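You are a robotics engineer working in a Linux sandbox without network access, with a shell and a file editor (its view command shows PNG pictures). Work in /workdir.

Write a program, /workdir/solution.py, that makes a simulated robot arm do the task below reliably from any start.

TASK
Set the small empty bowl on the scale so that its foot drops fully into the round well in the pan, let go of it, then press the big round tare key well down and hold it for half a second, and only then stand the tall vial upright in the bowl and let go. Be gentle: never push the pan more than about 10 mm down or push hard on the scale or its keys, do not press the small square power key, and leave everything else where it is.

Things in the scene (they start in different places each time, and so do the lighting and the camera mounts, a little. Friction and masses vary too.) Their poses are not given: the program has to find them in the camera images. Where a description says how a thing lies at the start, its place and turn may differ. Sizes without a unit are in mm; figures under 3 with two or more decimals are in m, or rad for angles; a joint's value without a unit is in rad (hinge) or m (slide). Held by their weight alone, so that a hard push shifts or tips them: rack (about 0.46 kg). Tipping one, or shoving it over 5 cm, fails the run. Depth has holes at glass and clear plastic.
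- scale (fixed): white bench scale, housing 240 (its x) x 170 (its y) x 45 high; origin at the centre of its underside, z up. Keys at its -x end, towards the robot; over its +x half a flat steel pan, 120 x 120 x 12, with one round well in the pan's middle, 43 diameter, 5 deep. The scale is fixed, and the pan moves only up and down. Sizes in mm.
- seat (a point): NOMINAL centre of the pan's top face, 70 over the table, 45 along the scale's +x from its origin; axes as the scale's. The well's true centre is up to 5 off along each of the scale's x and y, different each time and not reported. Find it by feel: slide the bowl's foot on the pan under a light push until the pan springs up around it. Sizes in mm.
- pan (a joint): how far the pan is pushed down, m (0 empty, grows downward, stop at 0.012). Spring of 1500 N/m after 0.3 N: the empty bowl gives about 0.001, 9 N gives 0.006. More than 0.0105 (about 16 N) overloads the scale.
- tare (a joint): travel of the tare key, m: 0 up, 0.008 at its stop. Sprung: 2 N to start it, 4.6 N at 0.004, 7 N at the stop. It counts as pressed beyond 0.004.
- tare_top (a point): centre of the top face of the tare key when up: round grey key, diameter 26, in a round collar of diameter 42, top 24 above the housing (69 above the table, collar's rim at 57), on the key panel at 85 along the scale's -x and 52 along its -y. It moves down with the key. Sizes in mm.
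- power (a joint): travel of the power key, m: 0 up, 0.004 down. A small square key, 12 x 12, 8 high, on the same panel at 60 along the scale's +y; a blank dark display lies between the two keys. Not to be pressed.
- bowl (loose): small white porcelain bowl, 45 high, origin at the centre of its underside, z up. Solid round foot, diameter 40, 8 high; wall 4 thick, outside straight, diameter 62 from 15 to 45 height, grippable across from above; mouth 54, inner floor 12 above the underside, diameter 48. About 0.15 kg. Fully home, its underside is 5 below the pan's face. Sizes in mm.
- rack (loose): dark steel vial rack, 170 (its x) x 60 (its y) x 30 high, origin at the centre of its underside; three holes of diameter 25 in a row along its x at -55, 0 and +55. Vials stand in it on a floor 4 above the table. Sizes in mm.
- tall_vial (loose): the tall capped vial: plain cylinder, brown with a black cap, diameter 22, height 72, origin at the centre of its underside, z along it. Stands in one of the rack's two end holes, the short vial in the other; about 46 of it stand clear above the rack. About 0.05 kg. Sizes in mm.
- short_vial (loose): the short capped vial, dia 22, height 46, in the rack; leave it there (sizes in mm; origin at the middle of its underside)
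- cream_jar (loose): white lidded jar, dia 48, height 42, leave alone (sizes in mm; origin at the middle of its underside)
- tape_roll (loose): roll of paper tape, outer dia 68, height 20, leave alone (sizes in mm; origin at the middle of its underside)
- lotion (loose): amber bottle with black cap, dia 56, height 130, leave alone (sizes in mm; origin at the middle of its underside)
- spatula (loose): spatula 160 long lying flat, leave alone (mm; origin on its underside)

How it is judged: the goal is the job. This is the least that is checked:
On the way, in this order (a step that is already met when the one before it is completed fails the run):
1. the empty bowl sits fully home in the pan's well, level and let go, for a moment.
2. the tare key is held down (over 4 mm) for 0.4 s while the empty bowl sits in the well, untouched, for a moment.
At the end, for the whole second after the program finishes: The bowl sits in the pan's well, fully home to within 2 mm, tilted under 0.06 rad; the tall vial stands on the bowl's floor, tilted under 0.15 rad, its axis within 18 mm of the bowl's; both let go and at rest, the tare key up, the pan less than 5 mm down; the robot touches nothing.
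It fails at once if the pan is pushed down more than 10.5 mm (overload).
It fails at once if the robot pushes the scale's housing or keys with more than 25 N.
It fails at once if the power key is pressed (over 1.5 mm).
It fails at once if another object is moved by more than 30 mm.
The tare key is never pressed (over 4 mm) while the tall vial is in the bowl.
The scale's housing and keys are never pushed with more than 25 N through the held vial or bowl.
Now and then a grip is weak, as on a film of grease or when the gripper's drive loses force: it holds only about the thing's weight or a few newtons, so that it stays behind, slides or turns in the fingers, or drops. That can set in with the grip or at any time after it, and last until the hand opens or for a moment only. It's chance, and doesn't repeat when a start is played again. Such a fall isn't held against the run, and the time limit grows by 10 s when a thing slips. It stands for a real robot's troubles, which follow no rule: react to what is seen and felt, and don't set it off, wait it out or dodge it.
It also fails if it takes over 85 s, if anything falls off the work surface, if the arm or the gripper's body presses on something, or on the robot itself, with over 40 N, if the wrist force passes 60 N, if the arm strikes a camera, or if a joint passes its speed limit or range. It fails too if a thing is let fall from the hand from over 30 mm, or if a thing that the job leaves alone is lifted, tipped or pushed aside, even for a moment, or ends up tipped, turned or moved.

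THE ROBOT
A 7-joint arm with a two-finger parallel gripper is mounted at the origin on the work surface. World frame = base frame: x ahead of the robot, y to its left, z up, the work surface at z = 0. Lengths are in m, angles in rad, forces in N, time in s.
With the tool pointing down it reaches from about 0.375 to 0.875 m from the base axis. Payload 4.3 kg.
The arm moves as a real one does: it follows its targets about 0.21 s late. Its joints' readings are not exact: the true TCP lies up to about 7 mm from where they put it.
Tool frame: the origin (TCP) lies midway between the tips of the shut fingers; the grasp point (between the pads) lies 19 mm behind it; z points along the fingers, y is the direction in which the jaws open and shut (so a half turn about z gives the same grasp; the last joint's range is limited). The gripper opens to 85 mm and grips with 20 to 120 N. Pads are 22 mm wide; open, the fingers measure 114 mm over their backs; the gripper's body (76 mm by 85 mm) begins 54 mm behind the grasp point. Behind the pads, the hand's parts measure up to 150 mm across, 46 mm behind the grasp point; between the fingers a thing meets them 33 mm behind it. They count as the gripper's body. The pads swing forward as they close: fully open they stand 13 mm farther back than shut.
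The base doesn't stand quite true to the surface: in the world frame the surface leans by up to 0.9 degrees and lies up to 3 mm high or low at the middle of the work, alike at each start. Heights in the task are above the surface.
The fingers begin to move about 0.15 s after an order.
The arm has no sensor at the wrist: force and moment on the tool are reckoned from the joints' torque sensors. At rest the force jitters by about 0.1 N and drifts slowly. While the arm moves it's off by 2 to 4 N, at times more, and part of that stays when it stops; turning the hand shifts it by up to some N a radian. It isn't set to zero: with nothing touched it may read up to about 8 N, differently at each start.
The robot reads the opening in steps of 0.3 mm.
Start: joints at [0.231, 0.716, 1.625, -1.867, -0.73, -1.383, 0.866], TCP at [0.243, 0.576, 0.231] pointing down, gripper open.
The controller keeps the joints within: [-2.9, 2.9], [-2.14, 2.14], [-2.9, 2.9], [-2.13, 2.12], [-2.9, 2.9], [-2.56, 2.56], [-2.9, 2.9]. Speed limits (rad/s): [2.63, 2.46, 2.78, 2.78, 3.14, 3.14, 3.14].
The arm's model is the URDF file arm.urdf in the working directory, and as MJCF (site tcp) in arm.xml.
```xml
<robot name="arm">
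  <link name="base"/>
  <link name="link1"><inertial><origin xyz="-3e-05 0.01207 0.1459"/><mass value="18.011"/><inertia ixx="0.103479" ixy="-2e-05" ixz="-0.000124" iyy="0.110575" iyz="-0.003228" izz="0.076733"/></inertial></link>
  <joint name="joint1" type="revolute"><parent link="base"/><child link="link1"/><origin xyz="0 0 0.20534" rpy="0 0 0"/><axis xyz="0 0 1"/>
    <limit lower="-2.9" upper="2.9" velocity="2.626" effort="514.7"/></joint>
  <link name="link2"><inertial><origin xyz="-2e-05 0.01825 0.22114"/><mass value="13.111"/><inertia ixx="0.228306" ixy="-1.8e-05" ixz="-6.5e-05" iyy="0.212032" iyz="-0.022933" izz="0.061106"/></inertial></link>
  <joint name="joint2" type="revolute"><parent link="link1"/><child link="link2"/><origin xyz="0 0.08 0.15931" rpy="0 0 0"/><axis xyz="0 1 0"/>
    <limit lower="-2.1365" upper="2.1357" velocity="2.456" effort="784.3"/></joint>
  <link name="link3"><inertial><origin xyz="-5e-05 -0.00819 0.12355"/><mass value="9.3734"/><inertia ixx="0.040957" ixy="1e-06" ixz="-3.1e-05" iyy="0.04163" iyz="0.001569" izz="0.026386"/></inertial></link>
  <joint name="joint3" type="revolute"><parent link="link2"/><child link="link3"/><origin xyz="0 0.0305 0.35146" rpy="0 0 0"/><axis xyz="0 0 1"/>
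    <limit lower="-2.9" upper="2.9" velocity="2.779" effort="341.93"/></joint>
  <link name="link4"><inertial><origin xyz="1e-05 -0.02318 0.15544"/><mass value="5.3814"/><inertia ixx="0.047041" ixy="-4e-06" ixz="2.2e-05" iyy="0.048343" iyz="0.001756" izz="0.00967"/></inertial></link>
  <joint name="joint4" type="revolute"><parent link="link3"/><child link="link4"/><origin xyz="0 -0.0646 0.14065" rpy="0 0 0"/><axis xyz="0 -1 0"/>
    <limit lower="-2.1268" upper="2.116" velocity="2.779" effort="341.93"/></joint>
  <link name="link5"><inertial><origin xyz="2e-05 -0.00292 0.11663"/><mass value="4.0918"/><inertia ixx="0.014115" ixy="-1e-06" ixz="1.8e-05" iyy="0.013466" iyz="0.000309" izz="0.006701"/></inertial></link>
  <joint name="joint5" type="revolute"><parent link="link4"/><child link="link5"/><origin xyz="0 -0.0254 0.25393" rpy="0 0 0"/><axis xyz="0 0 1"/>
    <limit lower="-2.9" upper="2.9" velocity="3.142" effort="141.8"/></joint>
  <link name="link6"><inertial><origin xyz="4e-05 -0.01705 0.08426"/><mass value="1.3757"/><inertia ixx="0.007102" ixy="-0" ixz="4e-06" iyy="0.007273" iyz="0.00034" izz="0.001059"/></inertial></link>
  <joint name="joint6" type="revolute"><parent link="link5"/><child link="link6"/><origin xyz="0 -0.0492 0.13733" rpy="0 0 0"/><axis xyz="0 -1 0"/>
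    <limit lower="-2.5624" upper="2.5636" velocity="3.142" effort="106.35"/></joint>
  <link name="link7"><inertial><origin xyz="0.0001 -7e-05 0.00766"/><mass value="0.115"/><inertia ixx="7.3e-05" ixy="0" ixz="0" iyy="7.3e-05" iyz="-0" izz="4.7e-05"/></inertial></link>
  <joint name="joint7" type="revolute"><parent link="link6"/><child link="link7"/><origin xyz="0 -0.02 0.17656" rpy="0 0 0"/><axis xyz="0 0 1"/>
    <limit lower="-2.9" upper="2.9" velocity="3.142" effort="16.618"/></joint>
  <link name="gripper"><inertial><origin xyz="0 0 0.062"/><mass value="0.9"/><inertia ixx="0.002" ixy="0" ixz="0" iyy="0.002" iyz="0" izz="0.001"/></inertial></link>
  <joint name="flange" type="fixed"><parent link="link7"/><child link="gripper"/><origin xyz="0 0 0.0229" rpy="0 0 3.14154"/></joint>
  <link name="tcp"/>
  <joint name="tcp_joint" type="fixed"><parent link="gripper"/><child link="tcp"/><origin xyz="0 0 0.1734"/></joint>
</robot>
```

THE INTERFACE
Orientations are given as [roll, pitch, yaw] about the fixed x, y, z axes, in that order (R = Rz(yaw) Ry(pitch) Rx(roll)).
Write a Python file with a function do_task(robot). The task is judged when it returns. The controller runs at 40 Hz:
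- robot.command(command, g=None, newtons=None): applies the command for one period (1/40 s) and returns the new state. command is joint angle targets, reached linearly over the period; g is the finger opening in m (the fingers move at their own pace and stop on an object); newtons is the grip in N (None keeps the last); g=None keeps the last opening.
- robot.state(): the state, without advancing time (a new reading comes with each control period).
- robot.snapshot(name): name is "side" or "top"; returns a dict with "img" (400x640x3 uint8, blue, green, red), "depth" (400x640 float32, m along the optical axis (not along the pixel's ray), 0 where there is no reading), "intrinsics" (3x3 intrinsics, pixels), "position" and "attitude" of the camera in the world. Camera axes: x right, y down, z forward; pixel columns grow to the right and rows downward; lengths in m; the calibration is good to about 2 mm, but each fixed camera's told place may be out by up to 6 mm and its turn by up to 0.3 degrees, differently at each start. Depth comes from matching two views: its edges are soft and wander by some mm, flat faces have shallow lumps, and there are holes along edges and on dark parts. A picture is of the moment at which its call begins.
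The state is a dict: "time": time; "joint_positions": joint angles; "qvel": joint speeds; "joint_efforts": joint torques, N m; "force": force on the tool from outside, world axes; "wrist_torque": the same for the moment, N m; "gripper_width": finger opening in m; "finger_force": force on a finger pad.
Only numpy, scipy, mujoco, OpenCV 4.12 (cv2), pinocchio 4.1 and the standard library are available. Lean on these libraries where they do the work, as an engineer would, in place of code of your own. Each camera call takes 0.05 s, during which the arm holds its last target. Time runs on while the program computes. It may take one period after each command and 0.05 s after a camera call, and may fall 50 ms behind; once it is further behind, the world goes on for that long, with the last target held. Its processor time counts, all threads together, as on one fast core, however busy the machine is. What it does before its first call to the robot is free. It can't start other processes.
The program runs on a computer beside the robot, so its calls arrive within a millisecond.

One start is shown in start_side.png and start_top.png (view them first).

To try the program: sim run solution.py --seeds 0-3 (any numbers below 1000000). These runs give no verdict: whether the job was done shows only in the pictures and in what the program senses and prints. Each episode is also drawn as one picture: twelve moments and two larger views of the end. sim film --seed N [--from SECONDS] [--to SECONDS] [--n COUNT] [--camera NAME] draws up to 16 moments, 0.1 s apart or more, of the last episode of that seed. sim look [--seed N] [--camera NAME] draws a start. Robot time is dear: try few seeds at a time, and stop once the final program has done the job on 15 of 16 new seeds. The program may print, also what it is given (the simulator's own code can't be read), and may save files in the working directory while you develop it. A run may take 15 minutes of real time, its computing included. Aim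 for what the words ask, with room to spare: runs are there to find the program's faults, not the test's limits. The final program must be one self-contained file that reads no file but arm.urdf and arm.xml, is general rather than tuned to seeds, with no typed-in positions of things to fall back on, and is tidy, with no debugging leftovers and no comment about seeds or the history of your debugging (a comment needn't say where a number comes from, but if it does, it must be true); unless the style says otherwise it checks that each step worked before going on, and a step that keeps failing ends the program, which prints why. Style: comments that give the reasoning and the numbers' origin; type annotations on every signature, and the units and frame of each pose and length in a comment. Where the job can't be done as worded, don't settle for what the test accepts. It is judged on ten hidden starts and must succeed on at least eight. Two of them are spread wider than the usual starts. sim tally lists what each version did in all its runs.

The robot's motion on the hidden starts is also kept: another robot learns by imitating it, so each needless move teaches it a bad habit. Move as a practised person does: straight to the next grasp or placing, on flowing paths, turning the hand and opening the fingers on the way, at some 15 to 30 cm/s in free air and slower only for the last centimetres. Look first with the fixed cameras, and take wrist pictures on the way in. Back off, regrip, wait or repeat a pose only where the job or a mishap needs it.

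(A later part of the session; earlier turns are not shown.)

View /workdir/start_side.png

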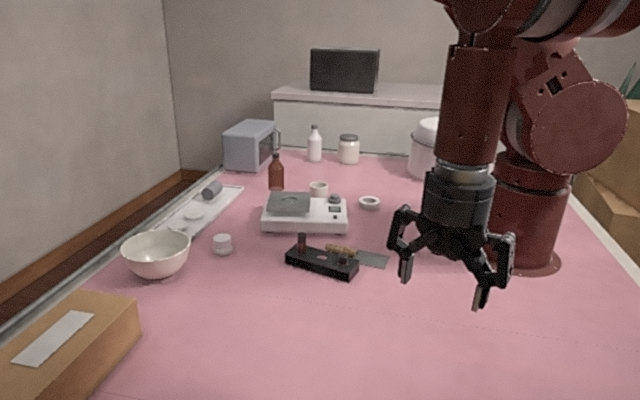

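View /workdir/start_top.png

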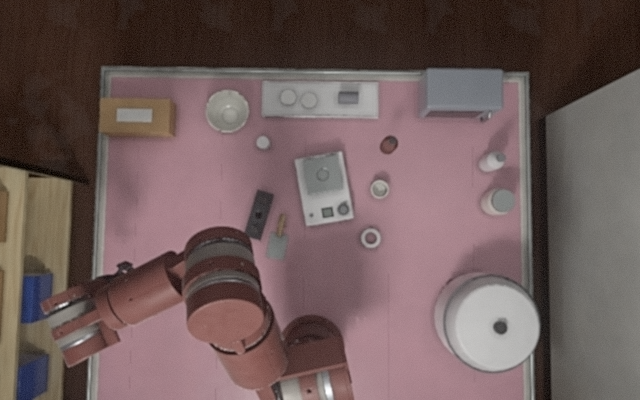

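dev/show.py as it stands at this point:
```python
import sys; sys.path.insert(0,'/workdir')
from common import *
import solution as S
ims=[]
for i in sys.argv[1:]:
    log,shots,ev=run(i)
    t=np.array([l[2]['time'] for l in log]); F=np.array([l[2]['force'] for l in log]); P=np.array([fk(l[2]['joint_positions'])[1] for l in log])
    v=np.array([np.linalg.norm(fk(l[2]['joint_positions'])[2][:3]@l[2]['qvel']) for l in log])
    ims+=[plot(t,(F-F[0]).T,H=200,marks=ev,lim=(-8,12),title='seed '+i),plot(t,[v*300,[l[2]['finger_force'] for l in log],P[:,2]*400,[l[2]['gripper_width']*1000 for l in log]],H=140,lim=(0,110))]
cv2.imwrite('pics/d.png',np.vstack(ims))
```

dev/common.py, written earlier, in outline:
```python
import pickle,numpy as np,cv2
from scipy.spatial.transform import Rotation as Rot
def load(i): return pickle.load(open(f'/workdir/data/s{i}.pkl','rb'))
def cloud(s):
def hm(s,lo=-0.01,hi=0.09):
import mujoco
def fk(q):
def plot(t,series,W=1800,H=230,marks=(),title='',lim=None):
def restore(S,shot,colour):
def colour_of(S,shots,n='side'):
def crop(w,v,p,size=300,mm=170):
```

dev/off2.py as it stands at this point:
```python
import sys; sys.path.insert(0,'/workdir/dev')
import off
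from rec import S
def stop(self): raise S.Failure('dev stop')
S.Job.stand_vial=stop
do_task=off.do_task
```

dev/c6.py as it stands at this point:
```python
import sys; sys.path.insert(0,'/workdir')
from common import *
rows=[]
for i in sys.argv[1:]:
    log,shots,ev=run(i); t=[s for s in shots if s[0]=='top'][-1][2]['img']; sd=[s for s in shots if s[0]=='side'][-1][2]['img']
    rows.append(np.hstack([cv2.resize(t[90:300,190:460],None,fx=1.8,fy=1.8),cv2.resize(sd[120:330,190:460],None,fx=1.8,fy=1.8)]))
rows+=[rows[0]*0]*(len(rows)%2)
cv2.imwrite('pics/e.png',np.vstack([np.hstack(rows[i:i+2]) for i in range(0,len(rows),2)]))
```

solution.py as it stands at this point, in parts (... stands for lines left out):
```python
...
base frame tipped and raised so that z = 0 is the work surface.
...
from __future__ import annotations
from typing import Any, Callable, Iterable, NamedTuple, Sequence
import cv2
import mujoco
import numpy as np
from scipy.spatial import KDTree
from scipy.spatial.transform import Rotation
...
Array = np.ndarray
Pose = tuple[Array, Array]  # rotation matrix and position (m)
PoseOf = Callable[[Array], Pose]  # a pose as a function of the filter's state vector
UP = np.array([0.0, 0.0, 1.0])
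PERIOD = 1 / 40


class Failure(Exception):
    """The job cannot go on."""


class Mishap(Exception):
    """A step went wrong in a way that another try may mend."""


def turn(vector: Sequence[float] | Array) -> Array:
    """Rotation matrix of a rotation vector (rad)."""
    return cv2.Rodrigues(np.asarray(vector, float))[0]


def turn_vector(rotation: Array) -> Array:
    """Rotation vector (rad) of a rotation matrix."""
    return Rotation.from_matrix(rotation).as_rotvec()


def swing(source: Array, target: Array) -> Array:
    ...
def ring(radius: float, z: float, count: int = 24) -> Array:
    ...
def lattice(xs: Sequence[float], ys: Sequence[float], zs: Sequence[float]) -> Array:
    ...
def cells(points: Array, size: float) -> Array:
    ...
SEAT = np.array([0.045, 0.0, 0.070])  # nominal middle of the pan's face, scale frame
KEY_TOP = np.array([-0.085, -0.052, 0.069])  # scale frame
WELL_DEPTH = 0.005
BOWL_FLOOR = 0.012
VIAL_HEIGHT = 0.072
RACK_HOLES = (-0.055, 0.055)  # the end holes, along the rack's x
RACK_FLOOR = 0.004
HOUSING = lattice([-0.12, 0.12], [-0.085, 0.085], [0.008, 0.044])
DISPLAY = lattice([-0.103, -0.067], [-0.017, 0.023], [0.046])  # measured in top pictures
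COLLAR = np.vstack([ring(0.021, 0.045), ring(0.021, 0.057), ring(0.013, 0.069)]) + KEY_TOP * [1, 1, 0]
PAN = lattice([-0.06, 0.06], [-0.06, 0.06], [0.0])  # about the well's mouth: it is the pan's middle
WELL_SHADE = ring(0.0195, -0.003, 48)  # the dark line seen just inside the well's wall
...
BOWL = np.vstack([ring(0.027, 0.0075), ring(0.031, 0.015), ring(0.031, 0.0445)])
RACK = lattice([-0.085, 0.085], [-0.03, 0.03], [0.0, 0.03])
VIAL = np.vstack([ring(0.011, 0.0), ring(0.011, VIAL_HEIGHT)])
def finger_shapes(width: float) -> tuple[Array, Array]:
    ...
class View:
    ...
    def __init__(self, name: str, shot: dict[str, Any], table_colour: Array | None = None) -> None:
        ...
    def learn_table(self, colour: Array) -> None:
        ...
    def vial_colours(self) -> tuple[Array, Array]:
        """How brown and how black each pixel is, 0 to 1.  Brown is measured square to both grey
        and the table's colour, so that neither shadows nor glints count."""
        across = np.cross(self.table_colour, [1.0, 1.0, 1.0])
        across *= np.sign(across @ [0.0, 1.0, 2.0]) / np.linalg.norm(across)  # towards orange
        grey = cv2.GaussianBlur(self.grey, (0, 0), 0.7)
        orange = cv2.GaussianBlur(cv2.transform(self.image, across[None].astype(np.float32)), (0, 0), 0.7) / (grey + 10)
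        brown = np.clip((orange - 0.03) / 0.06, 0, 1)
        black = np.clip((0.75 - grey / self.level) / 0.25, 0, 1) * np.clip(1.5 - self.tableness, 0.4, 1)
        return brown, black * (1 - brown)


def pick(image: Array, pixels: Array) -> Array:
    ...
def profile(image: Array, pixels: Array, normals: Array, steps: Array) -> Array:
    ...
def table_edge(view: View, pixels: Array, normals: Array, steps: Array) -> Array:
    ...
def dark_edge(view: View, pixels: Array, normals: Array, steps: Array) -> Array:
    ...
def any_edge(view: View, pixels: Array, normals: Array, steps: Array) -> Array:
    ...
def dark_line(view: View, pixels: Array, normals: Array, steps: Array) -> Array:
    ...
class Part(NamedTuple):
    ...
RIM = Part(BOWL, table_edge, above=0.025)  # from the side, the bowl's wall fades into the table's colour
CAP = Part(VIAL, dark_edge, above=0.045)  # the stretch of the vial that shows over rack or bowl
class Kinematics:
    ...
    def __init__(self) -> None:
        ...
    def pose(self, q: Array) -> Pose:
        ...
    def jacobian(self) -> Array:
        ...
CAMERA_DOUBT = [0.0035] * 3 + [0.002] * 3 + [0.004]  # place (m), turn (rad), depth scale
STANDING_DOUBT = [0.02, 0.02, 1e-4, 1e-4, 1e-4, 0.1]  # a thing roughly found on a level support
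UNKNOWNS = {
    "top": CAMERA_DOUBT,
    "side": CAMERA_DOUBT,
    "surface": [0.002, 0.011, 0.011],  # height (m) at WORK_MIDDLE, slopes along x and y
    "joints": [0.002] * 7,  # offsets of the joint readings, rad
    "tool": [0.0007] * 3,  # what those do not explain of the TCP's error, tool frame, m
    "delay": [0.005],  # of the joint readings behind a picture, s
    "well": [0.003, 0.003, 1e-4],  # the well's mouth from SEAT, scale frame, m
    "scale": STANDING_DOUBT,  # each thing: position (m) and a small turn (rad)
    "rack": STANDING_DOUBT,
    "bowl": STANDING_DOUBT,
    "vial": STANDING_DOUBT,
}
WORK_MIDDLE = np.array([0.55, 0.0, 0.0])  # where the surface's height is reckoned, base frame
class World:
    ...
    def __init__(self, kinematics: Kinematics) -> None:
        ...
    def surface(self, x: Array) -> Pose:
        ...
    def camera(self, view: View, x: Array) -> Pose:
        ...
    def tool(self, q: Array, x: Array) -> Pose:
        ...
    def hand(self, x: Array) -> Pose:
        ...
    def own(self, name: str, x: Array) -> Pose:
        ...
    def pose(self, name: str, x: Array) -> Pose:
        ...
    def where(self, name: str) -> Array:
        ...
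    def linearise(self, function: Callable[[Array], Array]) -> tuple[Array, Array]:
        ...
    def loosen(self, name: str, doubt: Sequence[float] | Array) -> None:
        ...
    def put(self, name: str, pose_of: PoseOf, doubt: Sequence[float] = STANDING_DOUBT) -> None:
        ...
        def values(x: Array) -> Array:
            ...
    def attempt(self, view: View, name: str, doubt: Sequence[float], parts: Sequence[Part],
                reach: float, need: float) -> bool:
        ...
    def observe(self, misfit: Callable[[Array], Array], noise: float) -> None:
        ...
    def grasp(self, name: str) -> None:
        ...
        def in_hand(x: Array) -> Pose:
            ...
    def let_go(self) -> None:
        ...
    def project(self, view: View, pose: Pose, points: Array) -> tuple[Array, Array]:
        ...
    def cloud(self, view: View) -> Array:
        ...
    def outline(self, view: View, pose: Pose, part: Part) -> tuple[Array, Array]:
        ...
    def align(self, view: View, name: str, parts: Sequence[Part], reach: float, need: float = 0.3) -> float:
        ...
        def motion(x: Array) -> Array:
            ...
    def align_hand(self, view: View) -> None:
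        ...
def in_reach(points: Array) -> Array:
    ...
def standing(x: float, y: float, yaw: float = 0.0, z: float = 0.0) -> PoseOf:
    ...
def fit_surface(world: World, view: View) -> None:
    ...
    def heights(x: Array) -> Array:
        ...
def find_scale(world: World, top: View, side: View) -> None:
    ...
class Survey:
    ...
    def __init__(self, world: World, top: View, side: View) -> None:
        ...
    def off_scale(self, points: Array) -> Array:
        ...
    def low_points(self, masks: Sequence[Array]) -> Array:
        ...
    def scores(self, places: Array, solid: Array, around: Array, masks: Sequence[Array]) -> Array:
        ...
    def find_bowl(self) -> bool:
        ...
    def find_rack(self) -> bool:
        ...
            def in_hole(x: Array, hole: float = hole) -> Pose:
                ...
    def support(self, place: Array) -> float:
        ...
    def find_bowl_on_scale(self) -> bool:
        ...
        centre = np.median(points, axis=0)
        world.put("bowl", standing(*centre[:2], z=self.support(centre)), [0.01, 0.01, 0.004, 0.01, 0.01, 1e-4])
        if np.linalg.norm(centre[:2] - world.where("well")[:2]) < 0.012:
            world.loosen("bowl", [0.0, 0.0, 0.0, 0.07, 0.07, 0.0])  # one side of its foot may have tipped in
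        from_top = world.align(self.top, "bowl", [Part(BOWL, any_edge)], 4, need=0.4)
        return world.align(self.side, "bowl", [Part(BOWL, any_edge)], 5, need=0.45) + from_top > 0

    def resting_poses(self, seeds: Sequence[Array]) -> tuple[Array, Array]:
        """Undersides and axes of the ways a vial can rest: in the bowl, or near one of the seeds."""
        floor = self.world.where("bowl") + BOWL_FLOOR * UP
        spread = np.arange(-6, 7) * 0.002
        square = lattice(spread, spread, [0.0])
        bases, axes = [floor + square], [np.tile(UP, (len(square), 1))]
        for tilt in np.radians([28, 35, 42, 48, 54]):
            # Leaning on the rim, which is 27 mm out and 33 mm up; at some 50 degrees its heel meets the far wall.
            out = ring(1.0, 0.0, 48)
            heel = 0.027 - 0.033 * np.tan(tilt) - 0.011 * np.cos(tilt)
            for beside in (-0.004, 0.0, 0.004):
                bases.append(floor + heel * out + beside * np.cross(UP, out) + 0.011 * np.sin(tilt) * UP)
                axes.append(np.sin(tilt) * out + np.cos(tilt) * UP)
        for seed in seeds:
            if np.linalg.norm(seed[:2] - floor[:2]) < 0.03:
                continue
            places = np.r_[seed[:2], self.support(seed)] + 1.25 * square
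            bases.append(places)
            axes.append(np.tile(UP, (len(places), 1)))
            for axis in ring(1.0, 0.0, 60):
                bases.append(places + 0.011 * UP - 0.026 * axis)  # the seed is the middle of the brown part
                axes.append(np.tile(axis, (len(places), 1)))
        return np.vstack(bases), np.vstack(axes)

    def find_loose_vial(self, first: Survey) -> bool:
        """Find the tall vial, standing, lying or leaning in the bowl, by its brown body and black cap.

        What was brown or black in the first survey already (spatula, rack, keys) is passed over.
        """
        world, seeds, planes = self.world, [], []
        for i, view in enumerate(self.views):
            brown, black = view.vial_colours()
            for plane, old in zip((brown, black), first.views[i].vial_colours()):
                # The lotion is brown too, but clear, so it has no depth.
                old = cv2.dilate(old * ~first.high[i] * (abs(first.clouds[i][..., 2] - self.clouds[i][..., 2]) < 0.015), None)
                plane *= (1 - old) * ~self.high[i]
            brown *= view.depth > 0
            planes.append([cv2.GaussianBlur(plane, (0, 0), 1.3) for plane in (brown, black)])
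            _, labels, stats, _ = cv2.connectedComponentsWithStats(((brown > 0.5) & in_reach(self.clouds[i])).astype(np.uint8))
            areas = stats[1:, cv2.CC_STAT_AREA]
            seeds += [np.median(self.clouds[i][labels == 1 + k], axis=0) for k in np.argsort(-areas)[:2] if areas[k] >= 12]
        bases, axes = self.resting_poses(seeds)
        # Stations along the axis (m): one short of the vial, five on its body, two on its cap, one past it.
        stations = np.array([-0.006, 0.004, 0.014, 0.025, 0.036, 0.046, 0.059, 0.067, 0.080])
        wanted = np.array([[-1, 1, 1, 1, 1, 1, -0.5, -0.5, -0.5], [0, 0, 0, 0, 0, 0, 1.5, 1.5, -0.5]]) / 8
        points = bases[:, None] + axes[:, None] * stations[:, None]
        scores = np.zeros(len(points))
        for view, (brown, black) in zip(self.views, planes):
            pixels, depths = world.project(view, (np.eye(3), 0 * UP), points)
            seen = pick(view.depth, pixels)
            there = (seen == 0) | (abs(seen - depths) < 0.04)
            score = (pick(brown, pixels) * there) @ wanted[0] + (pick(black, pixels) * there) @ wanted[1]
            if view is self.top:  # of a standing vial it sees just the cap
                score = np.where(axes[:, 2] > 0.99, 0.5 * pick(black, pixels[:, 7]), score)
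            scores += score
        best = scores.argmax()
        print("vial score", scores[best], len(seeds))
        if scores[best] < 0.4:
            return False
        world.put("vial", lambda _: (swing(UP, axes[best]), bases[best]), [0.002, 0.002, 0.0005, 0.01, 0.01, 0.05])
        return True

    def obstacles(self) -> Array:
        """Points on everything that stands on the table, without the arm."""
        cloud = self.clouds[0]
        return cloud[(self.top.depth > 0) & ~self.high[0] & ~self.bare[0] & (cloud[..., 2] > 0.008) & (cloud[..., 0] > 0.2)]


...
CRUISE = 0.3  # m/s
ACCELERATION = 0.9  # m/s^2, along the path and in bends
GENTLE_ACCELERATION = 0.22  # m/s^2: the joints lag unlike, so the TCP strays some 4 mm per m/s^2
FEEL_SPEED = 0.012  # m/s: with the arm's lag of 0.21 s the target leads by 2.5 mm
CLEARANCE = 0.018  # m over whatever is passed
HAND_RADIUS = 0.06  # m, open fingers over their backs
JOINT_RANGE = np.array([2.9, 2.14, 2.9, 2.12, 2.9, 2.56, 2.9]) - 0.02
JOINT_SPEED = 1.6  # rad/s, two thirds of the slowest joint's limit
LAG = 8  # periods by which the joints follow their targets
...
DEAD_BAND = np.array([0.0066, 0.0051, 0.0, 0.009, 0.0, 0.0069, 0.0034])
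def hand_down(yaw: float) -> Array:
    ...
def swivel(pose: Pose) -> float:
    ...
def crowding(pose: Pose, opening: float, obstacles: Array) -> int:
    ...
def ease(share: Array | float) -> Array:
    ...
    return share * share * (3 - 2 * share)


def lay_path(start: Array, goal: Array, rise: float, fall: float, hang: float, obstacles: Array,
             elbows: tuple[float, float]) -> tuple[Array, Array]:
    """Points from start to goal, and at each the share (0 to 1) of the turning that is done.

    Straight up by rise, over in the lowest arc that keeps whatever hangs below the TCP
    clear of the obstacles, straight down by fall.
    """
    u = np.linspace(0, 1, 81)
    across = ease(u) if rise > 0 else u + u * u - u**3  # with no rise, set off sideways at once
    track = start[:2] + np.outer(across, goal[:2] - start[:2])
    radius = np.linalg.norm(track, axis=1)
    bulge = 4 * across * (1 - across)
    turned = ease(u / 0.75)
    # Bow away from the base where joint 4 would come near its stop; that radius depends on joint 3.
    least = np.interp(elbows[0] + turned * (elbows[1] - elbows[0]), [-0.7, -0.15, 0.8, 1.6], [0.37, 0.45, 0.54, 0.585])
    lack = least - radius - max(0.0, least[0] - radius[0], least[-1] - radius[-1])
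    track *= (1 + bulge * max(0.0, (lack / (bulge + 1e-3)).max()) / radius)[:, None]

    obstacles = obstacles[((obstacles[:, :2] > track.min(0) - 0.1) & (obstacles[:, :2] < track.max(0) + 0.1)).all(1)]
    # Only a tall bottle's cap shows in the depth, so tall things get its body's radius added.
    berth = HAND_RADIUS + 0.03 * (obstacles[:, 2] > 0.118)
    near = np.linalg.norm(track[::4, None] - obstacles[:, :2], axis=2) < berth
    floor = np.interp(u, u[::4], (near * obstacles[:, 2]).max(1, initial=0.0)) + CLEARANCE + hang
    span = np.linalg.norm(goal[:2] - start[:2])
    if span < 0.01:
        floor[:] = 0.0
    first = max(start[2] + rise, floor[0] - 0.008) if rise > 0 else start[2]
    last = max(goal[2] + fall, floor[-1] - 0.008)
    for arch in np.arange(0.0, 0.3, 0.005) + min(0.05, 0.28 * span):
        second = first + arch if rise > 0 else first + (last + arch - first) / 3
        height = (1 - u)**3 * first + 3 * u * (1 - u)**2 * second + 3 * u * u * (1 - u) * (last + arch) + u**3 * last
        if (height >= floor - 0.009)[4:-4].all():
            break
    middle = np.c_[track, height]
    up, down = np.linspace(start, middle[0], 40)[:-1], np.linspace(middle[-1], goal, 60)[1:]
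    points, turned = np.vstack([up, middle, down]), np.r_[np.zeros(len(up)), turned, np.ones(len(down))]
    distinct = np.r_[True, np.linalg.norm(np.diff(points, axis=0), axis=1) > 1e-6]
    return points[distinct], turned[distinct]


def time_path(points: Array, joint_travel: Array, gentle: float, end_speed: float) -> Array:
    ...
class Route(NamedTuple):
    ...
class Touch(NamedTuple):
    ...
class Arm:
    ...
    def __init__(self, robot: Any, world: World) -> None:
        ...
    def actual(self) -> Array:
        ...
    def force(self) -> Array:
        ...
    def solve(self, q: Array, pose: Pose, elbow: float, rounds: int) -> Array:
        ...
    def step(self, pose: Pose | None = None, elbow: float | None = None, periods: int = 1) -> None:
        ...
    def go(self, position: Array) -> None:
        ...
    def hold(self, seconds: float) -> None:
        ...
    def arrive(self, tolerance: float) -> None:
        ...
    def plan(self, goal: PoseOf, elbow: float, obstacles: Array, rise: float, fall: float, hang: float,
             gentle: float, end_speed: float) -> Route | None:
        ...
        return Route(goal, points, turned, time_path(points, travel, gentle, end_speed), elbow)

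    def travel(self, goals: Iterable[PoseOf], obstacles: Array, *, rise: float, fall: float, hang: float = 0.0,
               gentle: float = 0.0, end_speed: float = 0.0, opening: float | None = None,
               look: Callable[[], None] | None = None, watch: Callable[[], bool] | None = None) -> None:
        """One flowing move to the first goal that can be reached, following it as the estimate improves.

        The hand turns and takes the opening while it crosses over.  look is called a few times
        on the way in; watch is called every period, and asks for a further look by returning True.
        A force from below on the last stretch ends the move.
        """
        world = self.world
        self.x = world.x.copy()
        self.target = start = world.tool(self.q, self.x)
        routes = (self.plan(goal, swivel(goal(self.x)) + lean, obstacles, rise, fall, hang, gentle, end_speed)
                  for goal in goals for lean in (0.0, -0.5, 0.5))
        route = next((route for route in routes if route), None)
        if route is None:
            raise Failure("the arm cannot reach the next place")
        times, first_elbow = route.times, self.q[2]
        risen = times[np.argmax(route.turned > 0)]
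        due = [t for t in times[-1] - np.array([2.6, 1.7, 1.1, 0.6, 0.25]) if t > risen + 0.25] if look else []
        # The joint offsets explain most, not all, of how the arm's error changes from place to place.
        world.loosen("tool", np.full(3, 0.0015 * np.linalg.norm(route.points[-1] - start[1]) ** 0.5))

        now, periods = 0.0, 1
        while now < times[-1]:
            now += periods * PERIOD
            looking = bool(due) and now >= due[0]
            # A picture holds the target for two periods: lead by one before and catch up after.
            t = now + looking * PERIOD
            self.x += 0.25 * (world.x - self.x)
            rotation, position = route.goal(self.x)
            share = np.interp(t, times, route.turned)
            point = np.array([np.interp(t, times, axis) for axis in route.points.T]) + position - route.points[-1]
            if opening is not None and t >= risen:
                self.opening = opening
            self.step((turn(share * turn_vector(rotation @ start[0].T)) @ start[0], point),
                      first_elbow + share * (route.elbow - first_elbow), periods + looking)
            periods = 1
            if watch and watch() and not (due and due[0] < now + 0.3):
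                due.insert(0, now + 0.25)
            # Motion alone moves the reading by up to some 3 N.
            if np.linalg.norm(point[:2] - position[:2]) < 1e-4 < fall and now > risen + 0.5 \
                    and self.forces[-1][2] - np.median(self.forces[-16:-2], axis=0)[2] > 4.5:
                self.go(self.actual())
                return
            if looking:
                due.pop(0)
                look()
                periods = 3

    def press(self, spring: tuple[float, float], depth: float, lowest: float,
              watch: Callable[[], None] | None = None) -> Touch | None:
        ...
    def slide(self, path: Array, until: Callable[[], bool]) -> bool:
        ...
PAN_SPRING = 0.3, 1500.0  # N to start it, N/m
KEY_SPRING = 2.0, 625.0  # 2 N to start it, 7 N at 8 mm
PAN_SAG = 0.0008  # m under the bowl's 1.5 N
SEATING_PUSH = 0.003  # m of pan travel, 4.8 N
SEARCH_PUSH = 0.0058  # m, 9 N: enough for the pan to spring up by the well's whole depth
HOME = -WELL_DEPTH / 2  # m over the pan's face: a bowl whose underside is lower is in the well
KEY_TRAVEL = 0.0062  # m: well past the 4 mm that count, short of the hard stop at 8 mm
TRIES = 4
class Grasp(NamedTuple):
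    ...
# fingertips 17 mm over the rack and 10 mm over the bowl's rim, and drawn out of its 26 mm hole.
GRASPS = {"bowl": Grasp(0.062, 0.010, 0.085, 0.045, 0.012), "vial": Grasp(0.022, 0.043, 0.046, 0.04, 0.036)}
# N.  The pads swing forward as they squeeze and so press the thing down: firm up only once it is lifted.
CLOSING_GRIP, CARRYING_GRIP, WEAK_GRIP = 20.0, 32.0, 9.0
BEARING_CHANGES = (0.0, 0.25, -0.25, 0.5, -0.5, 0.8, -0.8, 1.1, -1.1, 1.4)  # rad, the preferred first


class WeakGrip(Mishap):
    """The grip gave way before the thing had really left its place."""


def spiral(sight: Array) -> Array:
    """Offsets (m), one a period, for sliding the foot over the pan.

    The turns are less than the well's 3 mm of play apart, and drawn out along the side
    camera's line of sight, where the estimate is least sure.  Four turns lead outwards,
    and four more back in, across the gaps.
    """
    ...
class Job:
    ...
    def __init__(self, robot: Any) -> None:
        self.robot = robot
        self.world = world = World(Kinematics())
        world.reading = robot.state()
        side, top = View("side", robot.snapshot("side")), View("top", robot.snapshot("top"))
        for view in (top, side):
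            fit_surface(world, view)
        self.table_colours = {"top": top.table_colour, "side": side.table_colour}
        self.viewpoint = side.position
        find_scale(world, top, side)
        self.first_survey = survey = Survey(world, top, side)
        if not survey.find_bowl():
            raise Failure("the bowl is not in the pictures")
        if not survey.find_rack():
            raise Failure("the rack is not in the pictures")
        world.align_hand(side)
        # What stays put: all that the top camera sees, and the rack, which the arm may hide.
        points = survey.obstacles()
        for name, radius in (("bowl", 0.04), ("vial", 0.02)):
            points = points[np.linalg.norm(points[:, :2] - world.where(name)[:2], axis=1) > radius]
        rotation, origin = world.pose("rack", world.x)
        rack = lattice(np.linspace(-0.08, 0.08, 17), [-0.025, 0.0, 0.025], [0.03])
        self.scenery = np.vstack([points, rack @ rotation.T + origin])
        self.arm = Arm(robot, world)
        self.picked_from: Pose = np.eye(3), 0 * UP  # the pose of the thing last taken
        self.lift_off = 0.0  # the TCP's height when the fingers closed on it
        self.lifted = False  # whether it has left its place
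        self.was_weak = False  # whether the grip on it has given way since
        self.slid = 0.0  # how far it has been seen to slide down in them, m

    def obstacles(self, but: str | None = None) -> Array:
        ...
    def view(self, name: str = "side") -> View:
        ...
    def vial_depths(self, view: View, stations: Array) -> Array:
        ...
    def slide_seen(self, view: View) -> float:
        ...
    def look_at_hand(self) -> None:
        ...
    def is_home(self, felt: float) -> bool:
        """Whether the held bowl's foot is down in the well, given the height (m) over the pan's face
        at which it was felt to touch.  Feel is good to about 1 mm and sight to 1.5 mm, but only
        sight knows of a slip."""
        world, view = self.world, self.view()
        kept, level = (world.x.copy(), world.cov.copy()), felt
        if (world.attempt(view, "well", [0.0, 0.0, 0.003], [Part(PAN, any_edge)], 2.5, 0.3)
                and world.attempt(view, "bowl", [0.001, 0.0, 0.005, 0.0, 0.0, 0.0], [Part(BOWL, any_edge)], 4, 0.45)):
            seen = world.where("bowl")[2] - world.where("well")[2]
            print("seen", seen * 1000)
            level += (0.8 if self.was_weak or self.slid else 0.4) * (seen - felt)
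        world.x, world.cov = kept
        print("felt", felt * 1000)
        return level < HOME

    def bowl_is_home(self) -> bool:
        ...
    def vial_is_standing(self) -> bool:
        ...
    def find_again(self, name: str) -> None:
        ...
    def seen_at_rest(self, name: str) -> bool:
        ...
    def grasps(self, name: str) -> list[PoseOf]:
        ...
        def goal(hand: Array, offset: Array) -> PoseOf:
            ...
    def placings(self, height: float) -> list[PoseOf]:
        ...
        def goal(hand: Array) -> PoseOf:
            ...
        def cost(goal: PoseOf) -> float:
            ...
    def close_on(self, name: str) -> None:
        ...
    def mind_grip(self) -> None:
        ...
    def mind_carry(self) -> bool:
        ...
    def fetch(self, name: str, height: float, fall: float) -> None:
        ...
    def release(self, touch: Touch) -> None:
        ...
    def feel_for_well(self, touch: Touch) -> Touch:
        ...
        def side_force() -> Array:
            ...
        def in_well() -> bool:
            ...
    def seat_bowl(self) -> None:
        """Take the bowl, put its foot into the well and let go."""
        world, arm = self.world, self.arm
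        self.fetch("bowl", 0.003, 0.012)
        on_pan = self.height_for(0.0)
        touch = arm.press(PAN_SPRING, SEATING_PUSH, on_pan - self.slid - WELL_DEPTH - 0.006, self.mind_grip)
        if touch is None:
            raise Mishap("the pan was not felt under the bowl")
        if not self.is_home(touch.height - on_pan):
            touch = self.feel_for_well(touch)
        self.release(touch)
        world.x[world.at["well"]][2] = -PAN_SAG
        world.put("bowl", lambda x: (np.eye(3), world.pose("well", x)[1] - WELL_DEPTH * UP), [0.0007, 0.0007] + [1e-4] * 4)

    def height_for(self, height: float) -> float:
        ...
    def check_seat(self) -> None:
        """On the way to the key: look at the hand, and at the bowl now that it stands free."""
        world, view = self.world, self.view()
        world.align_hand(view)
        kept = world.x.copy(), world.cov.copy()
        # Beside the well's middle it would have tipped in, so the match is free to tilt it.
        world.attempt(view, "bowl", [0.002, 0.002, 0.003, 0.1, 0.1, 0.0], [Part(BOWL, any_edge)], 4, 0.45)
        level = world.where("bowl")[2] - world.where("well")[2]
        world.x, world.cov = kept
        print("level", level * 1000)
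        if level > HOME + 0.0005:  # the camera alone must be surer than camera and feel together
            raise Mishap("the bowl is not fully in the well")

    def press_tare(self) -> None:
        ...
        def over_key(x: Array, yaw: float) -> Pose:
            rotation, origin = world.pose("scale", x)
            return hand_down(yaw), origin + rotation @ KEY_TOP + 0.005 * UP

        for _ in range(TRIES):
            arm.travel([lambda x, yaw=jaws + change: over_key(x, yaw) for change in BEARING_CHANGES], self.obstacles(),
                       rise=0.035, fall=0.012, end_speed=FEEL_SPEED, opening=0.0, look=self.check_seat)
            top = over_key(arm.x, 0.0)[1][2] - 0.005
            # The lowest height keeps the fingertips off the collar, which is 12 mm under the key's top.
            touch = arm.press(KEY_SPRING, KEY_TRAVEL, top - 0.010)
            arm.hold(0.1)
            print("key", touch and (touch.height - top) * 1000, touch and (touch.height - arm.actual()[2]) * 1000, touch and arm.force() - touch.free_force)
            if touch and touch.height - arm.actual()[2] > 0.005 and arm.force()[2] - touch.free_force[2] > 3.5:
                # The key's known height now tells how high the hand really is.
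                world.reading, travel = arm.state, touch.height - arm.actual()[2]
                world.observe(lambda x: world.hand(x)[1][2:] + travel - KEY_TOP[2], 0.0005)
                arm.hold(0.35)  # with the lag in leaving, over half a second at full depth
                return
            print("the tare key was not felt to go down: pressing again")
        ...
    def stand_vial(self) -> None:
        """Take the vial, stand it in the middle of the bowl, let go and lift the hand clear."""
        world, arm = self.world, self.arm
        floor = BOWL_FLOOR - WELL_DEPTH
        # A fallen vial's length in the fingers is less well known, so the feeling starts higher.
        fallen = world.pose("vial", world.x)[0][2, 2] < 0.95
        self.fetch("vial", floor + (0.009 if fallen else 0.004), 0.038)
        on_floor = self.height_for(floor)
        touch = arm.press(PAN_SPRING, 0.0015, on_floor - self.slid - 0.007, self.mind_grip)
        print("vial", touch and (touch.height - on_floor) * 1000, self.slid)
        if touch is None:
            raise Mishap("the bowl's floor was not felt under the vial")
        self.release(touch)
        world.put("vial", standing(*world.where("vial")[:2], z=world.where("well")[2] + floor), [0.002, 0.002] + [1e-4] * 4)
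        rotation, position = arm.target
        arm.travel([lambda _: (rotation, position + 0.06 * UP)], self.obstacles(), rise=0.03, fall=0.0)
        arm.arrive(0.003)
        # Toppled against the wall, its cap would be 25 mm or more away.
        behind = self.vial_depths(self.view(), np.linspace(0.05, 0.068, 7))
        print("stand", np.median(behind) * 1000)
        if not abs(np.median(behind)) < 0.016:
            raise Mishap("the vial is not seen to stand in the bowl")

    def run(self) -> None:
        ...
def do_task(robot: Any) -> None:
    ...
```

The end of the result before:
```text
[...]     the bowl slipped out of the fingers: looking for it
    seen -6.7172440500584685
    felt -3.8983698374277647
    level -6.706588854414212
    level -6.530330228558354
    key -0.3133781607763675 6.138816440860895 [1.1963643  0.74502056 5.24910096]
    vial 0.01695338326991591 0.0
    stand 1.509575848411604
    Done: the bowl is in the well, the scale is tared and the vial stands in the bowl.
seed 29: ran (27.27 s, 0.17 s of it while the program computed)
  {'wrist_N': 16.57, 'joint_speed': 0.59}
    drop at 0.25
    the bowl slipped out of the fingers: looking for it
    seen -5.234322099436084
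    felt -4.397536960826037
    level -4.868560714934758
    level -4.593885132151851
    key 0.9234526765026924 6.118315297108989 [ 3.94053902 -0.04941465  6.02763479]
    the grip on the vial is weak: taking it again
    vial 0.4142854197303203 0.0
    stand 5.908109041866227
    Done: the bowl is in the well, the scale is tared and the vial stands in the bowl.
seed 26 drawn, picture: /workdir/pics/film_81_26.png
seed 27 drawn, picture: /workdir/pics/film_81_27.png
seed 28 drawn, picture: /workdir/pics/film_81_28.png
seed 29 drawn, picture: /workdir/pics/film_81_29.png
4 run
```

```bash
cd /workdir && python dev/show.py 26 27; cat dev/c6.py; python - <<'E'
import sys; sys.path.insert(0,'/workdir'); sys.path.insert(0,'/workdir/dev')
from common import *
import solution as S
tiles=[]
for i in (26,27,28,29):
    log,shots,ev=run(i); col=colour_of(S,shots); row=[]
    p0=[t for t,n in ev if n=='press'][0]
    L=[s for s in shots[2:] if s[0]=='side' and s[1]['time']>p0-1]
    L=L[:6]+L[-2:]
    for s in L:
        w,v=restore(S,s,col); c,m=crop(w,v,w.where('well')+[0,0,.035],230,170); cv2.putText(c,'%d %.1f'%(i,s[1]['time']),(5,15),0,.5,(0,255,255)); row.append(c)
    tiles.append(np.hstack(row))
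cv2.imwrite('pics/e.png',np.vstack(tiles))
E
```

View /workdir/pics/d.png

View /workdir/pics/e.png

```text
import sys; sys.path.insert(0,'/workdir')
from common import *
rows=[]
for i in sys.argv[1:]:
    log,shots,ev=run(i); t=[s for s in shots if s[0]=='top'][-1][2]['img']; sd=[s for s in shots if s[0]=='side'][-1][2]['img']
    rows.append(np.hstack([cv2.resize(t[90:300,190:460],None,fx=1.8,fy=1.8),cv2.resize(sd[120:330,190:460],None,fx=1.8,fy=1.8)]))
rows+=[rows[0]*0]*(len(rows)%2)
cv2.imwrite('pics/e.png',np.vstack([np.hstack(rows[i:i+2]) for i in range(0,len(rows),2)]))
```

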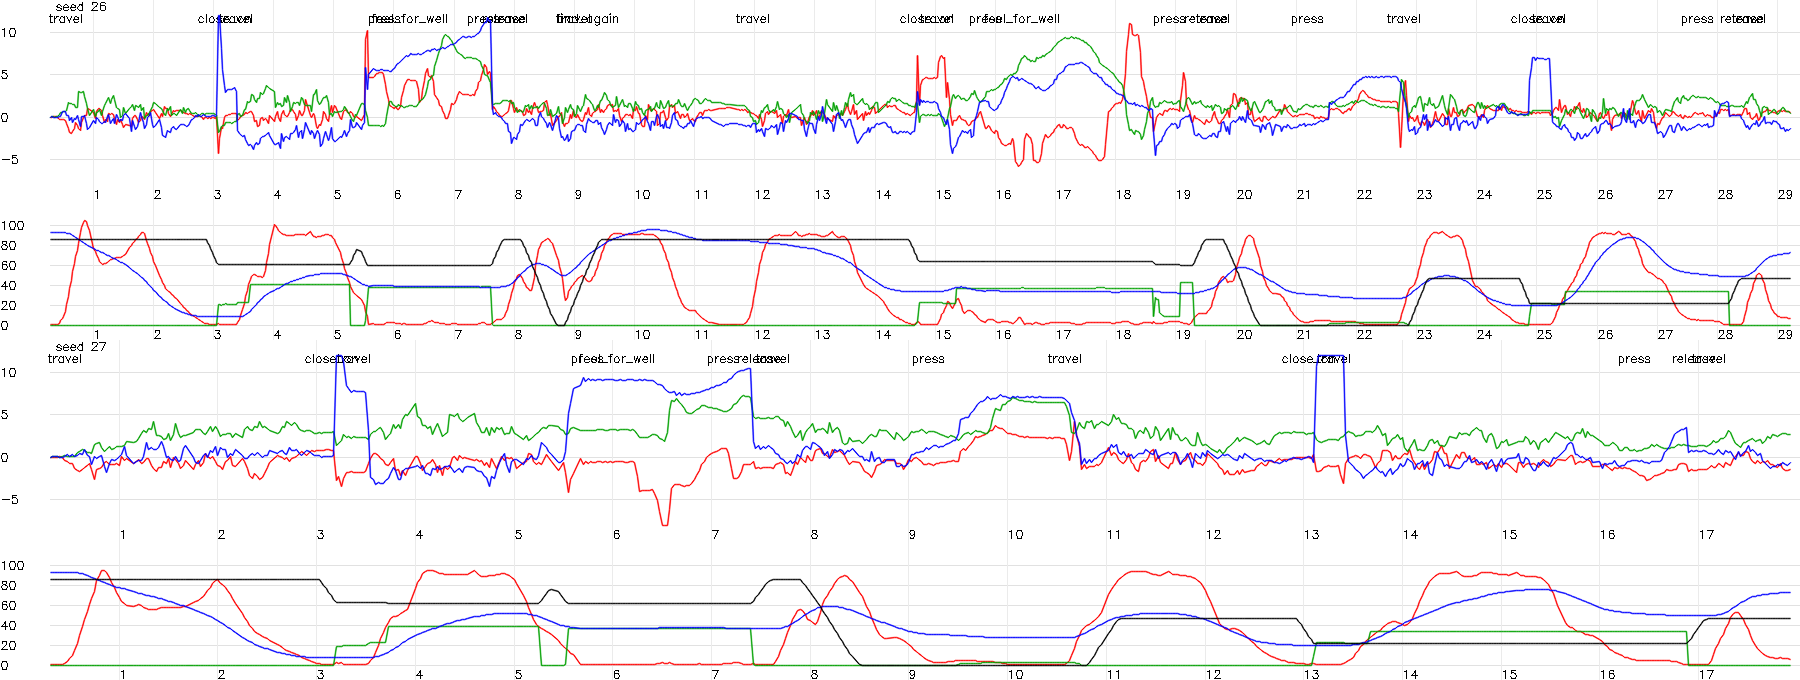

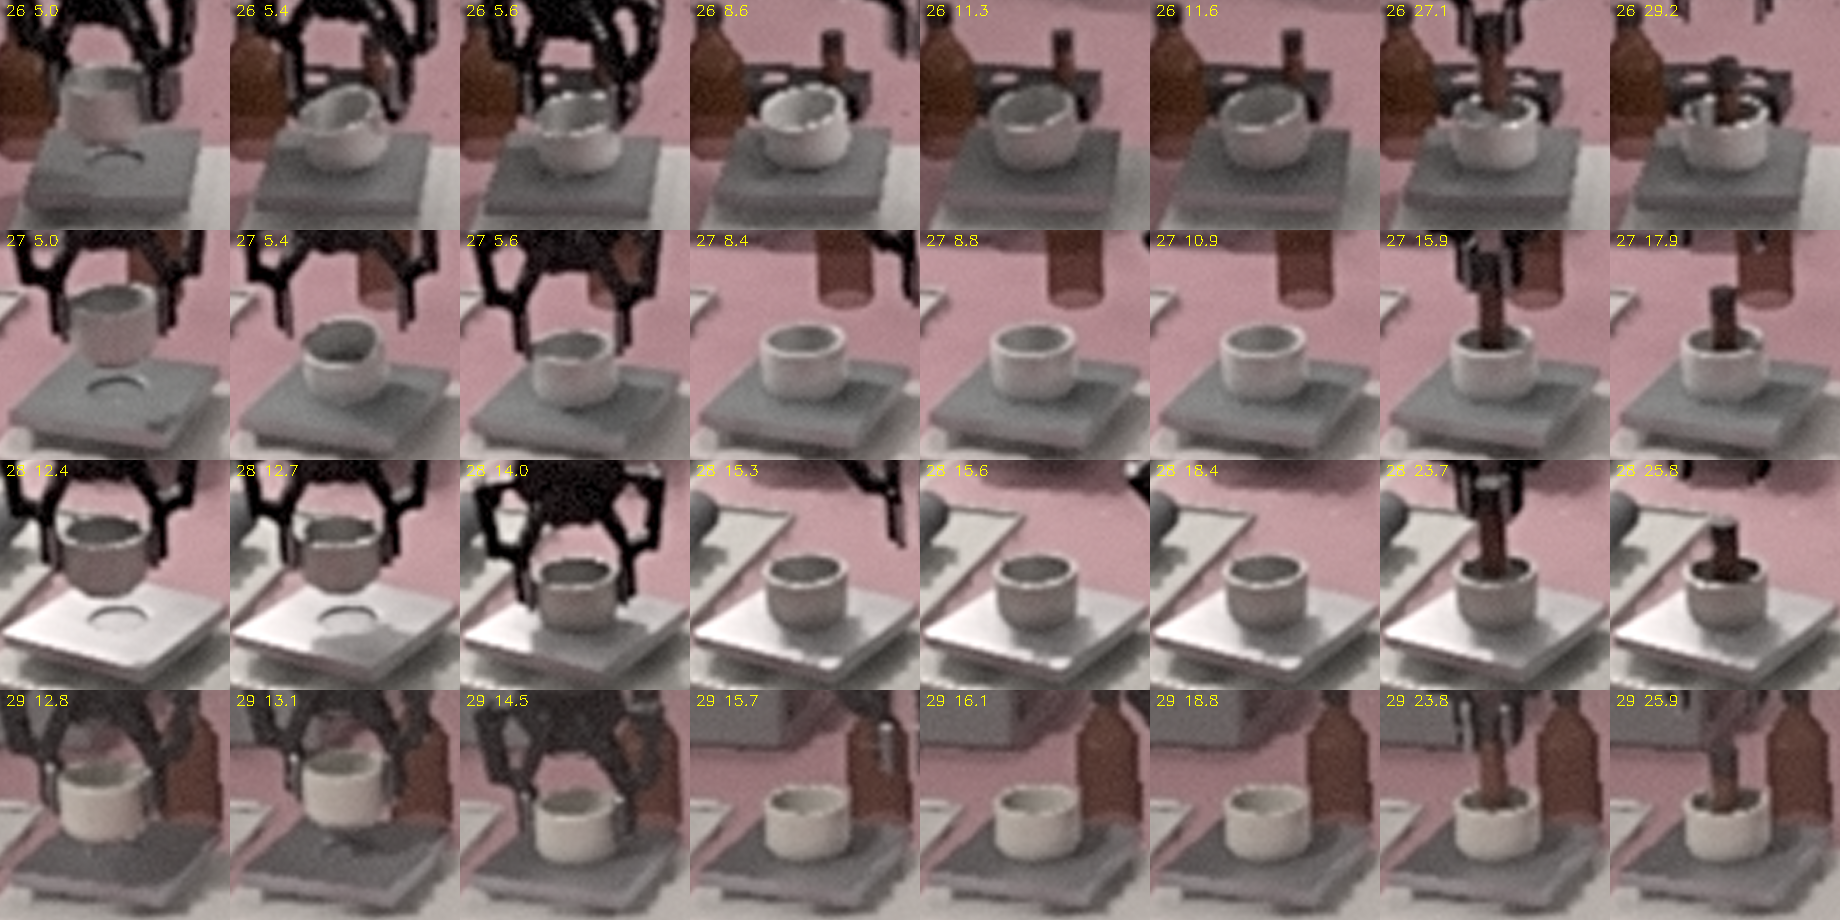

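```bash
cd /workdir && python - <<'E'
s=open('solution.py').read()
def rep(a,b):
    global s
    assert s.count(a)==1,(s.count(a),a)
    s=s.replace(a,b)
rep('''        print("vial score", scores[best], len(seeds))\n''','')
rep('''            print("seen", seen * 1000)\n''','')
rep('''        print("felt", felt * 1000)\n''','')
rep('''        print("level", level * 1000)\n''','')
rep('''            print("key", touch and (touch.height - top) * 1000, touch and (touch.height - arm.actual()[2]) * 1000, touch and arm.force() - touch.free_force)\n''','')
rep('''        print("vial", touch and (touch.height - on_floor) * 1000, self.slid)\n''','')
rep('''        print("stand", np.median(behind) * 1000)\n''','')
rep('''        if level > HOME + 0.0005:  # the camera alone must be surer than camera and feel together
''','''        # The camera is good to some 1.5 mm, so it takes a plain reading to overrule a clear feel.
        if level > (-0.0005 if self.felt_home else -0.002):
''')
rep('''            touch = self.feel_for_well(touch)
        self.release(touch)
''','''            print("the bowl is on the well's edge: feeling for the well")
            touch = self.feel_for_well(touch)
        self.felt_home = touch.height - on_pan < HOME and not (self.was_weak or self.slid)
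        print(f"the bowl's underside is felt {(on_pan - touch.height) * 1000:.1f} mm under the pan's face")
        self.release(touch)
''')
rep('''        self.slid = 0.0  # how far it has been seen to slide down in them, m
''','''        self.slid = 0.0  # how far it has been seen to slide down in the fingers, m
        self.felt_home = False  # whether the bowl, firmly held, was felt to reach the well's floor
''')
rep('''                arm.hold(0.35)  # with the lag in leaving, over half a second at full depth
''','''                arm.hold(0.35)  # with the lag in leaving, over half a second at full depth
                print(f"the tare key was held {travel * 1000:.1f} mm down")
''')
rep('''        world.put("bowl", lambda x: (np.eye(3), world.pose("well", x)[1] - WELL_DEPTH * UP), [0.0007, 0.0007] + [1e-4] * 4)
''','''        world.put("bowl", lambda x: (np.eye(3), world.pose("well", x)[1] - WELL_DEPTH * UP),
                  [0.0007, 0.0007] + [1e-4] * 4)
''')
rep('''        world.put("vial", standing(*world.where("vial")[:2], z=world.where("well")[2] + floor), [0.002, 0.002] + [1e-4] * 4)
''','''        world.put("vial", standing(*world.where("vial")[:2], z=world.where("well")[2] + floor),
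                  [0.002, 0.002] + [1e-4] * 4)
''')
rep('''        orange = cv2.GaussianBlur(cv2.transform(self.image, across[None].astype(np.float32)), (0, 0), 0.7) / (grey + 10)
        brown = np.clip((orange - 0.03) / 0.06, 0, 1)
''','''        orange = cv2.GaussianBlur(cv2.transform(self.image, across[None].astype(np.float32)), (0, 0), 0.7)
        brown = np.clip((orange / (grey + 10) - 0.03) / 0.06, 0, 1)
''')
rep('''            for plane, old in zip((brown, black), first.views[i].vial_colours()):
                # The lotion is brown too, but clear, so it has no depth.
                old = cv2.dilate(old * ~first.high[i] * (abs(first.clouds[i][..., 2] - self.clouds[i][..., 2]) < 0.015), None)
                plane *= (1 - old) * ~self.high[i]
            brown *= view.depth > 0
''','''            unchanged = ~first.high[i] & (abs(first.clouds[i][..., 2] - self.clouds[i][..., 2]) < 0.015)
            for plane, old in zip((brown, black), first.views[i].vial_colours()):
                plane *= (1 - cv2.dilate(old * unchanged, None)) * ~self.high[i]
            brown *= view.depth > 0  # the lotion is brown too, but clear, so it has no depth
''')
rep('''            _, labels, stats, _ = cv2.connectedComponentsWithStats(((brown > 0.5) & in_reach(self.clouds[i])).astype(np.uint8))
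            areas = stats[1:, cv2.CC_STAT_AREA]
            seeds += [np.median(self.clouds[i][labels == 1 + k], axis=0) for k in np.argsort(-areas)[:2] if areas[k] >= 12]
''','''            patches = (brown > 0.5) & in_reach(self.clouds[i])
            _, labels, stats, _ = cv2.connectedComponentsWithStats(patches.astype(np.uint8))
            areas = stats[1:, cv2.CC_STAT_AREA]
            seeds += [np.median(self.clouds[i][labels == 1 + k], axis=0)
                      for k in np.argsort(-areas)[:2] if areas[k] >= 12]
''')
rep('''        return cloud[(self.top.depth > 0) & ~self.high[0] & ~self.bare[0] & (cloud[..., 2] > 0.008) & (cloud[..., 0] > 0.2)]
''','''        seen = (self.top.depth > 0) & ~self.high[0] & ~self.bare[0]
        return cloud[seen & (cloud[..., 2] > 0.008) & (cloud[..., 0] > 0.2)]
''')
# "seeds" here are search hints, not simulator seeds: name them for what they are
s=s.replace('def resting_poses(self, seeds:','def resting_poses(self, hints:').replace('near one of the seeds.','near one of the hints (points, m).')
s=s.replace('for seed in seeds:','for hint in hints:').replace('seed[:2]','hint[:2]').replace('self.support(seed)','self.support(hint)').replace('the seed is','the hint is')
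s=s.replace('seeds','hints')
rep('''class WeakGrip(Mishap):
    """The grip gave way before the thing had really left its place."""


''','')
rep('''    """A step went wrong in a way that another try may mend."""

''','''    """A step went wrong in a way that another try may mend."""


class WeakGrip(Mishap):
    """The grip gave way before the thing had really left its place."""

''')
rep('''    Straight up by rise, over in the lowest arc that keeps whatever hangs below the TCP
    clear of the obstacles, straight down by fall.
''','''    Straight up by rise (m), over in the lowest arc that keeps whatever hangs below the TCP
    (by hang, m) clear of the obstacles, straight down by fall (m).  elbows is joint 3 at both ends.
''')
rep('''        The hand turns and takes the opening while it crosses over.  look is called a few times
        on the way in; watch is called every period, and asks for a further look by returning True.
        A force from below on the last stretch ends the move.
''','''        rise, fall and hang (m) are as in lay_path, gentle (m) and end_speed (m/s) as in time_path.
        The hand turns and takes the opening (m) while it crosses over.  look is called a few times
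        on the way in; watch is called every period, and asks for a further look by returning True.
        A force from below on the last stretch ends the move.
''')
open('solution.py','w').write(s)
E
grep -n -i seed solution.py; awk 'length>120{print FILENAME": "FNR": "length}' solution.py; grep -n "print(" solution.py; python -m pyflakes solution.py 2>&1 | head; python - <<'E'
import ast,re
src=open('/workdir/solution.py').read(); t=ast.parse(src)
for n in ast.walk(t):
    if isinstance(n,ast.FunctionDef):
        if n.returns is None or any(a.annotation is None and a.arg!='self' for a in n.args.args+n.args.kwonlyargs): print('untyped',n.name)
        if len(re.findall(r'\b'+n.name+r'\b',src))<2: print('unused',n.name)
for n in t.body:
    if isinstance(n,ast.Assign):
        for x in ast.walk(n.targets[0]):
            if isinstance(x,ast.Name) and len(re.findall(r'\b'+x.id+r'\b',src))<2: print('unused',x.id)
E
```

```text
1205:            print(f"the {world.held} has slid {slide * 1000:.0f} mm in the fingers")
1387:                print(f"{trouble}: taking it again")
1444:            print("the bowl is on the well's edge: feeling for the well")
1447:        print(f"the bowl's underside is felt {(on_pan - touch.height) * 1000:.1f} mm under the pan's face")
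1492:                print(f"the tare key was held {travel * 1000:.1f} mm down")
1494:            print("the tare key was not felt to go down: pressing again")
1529:                print(f"{trouble}: looking for it")
1539:                print(f"{trouble}: looking for it")
1551:        print("Done: the bowl is in the well, the scale is tared and the vial stands in the bowl.")
1553:        print(f"Stopped: {reason}")
unused do_task
```

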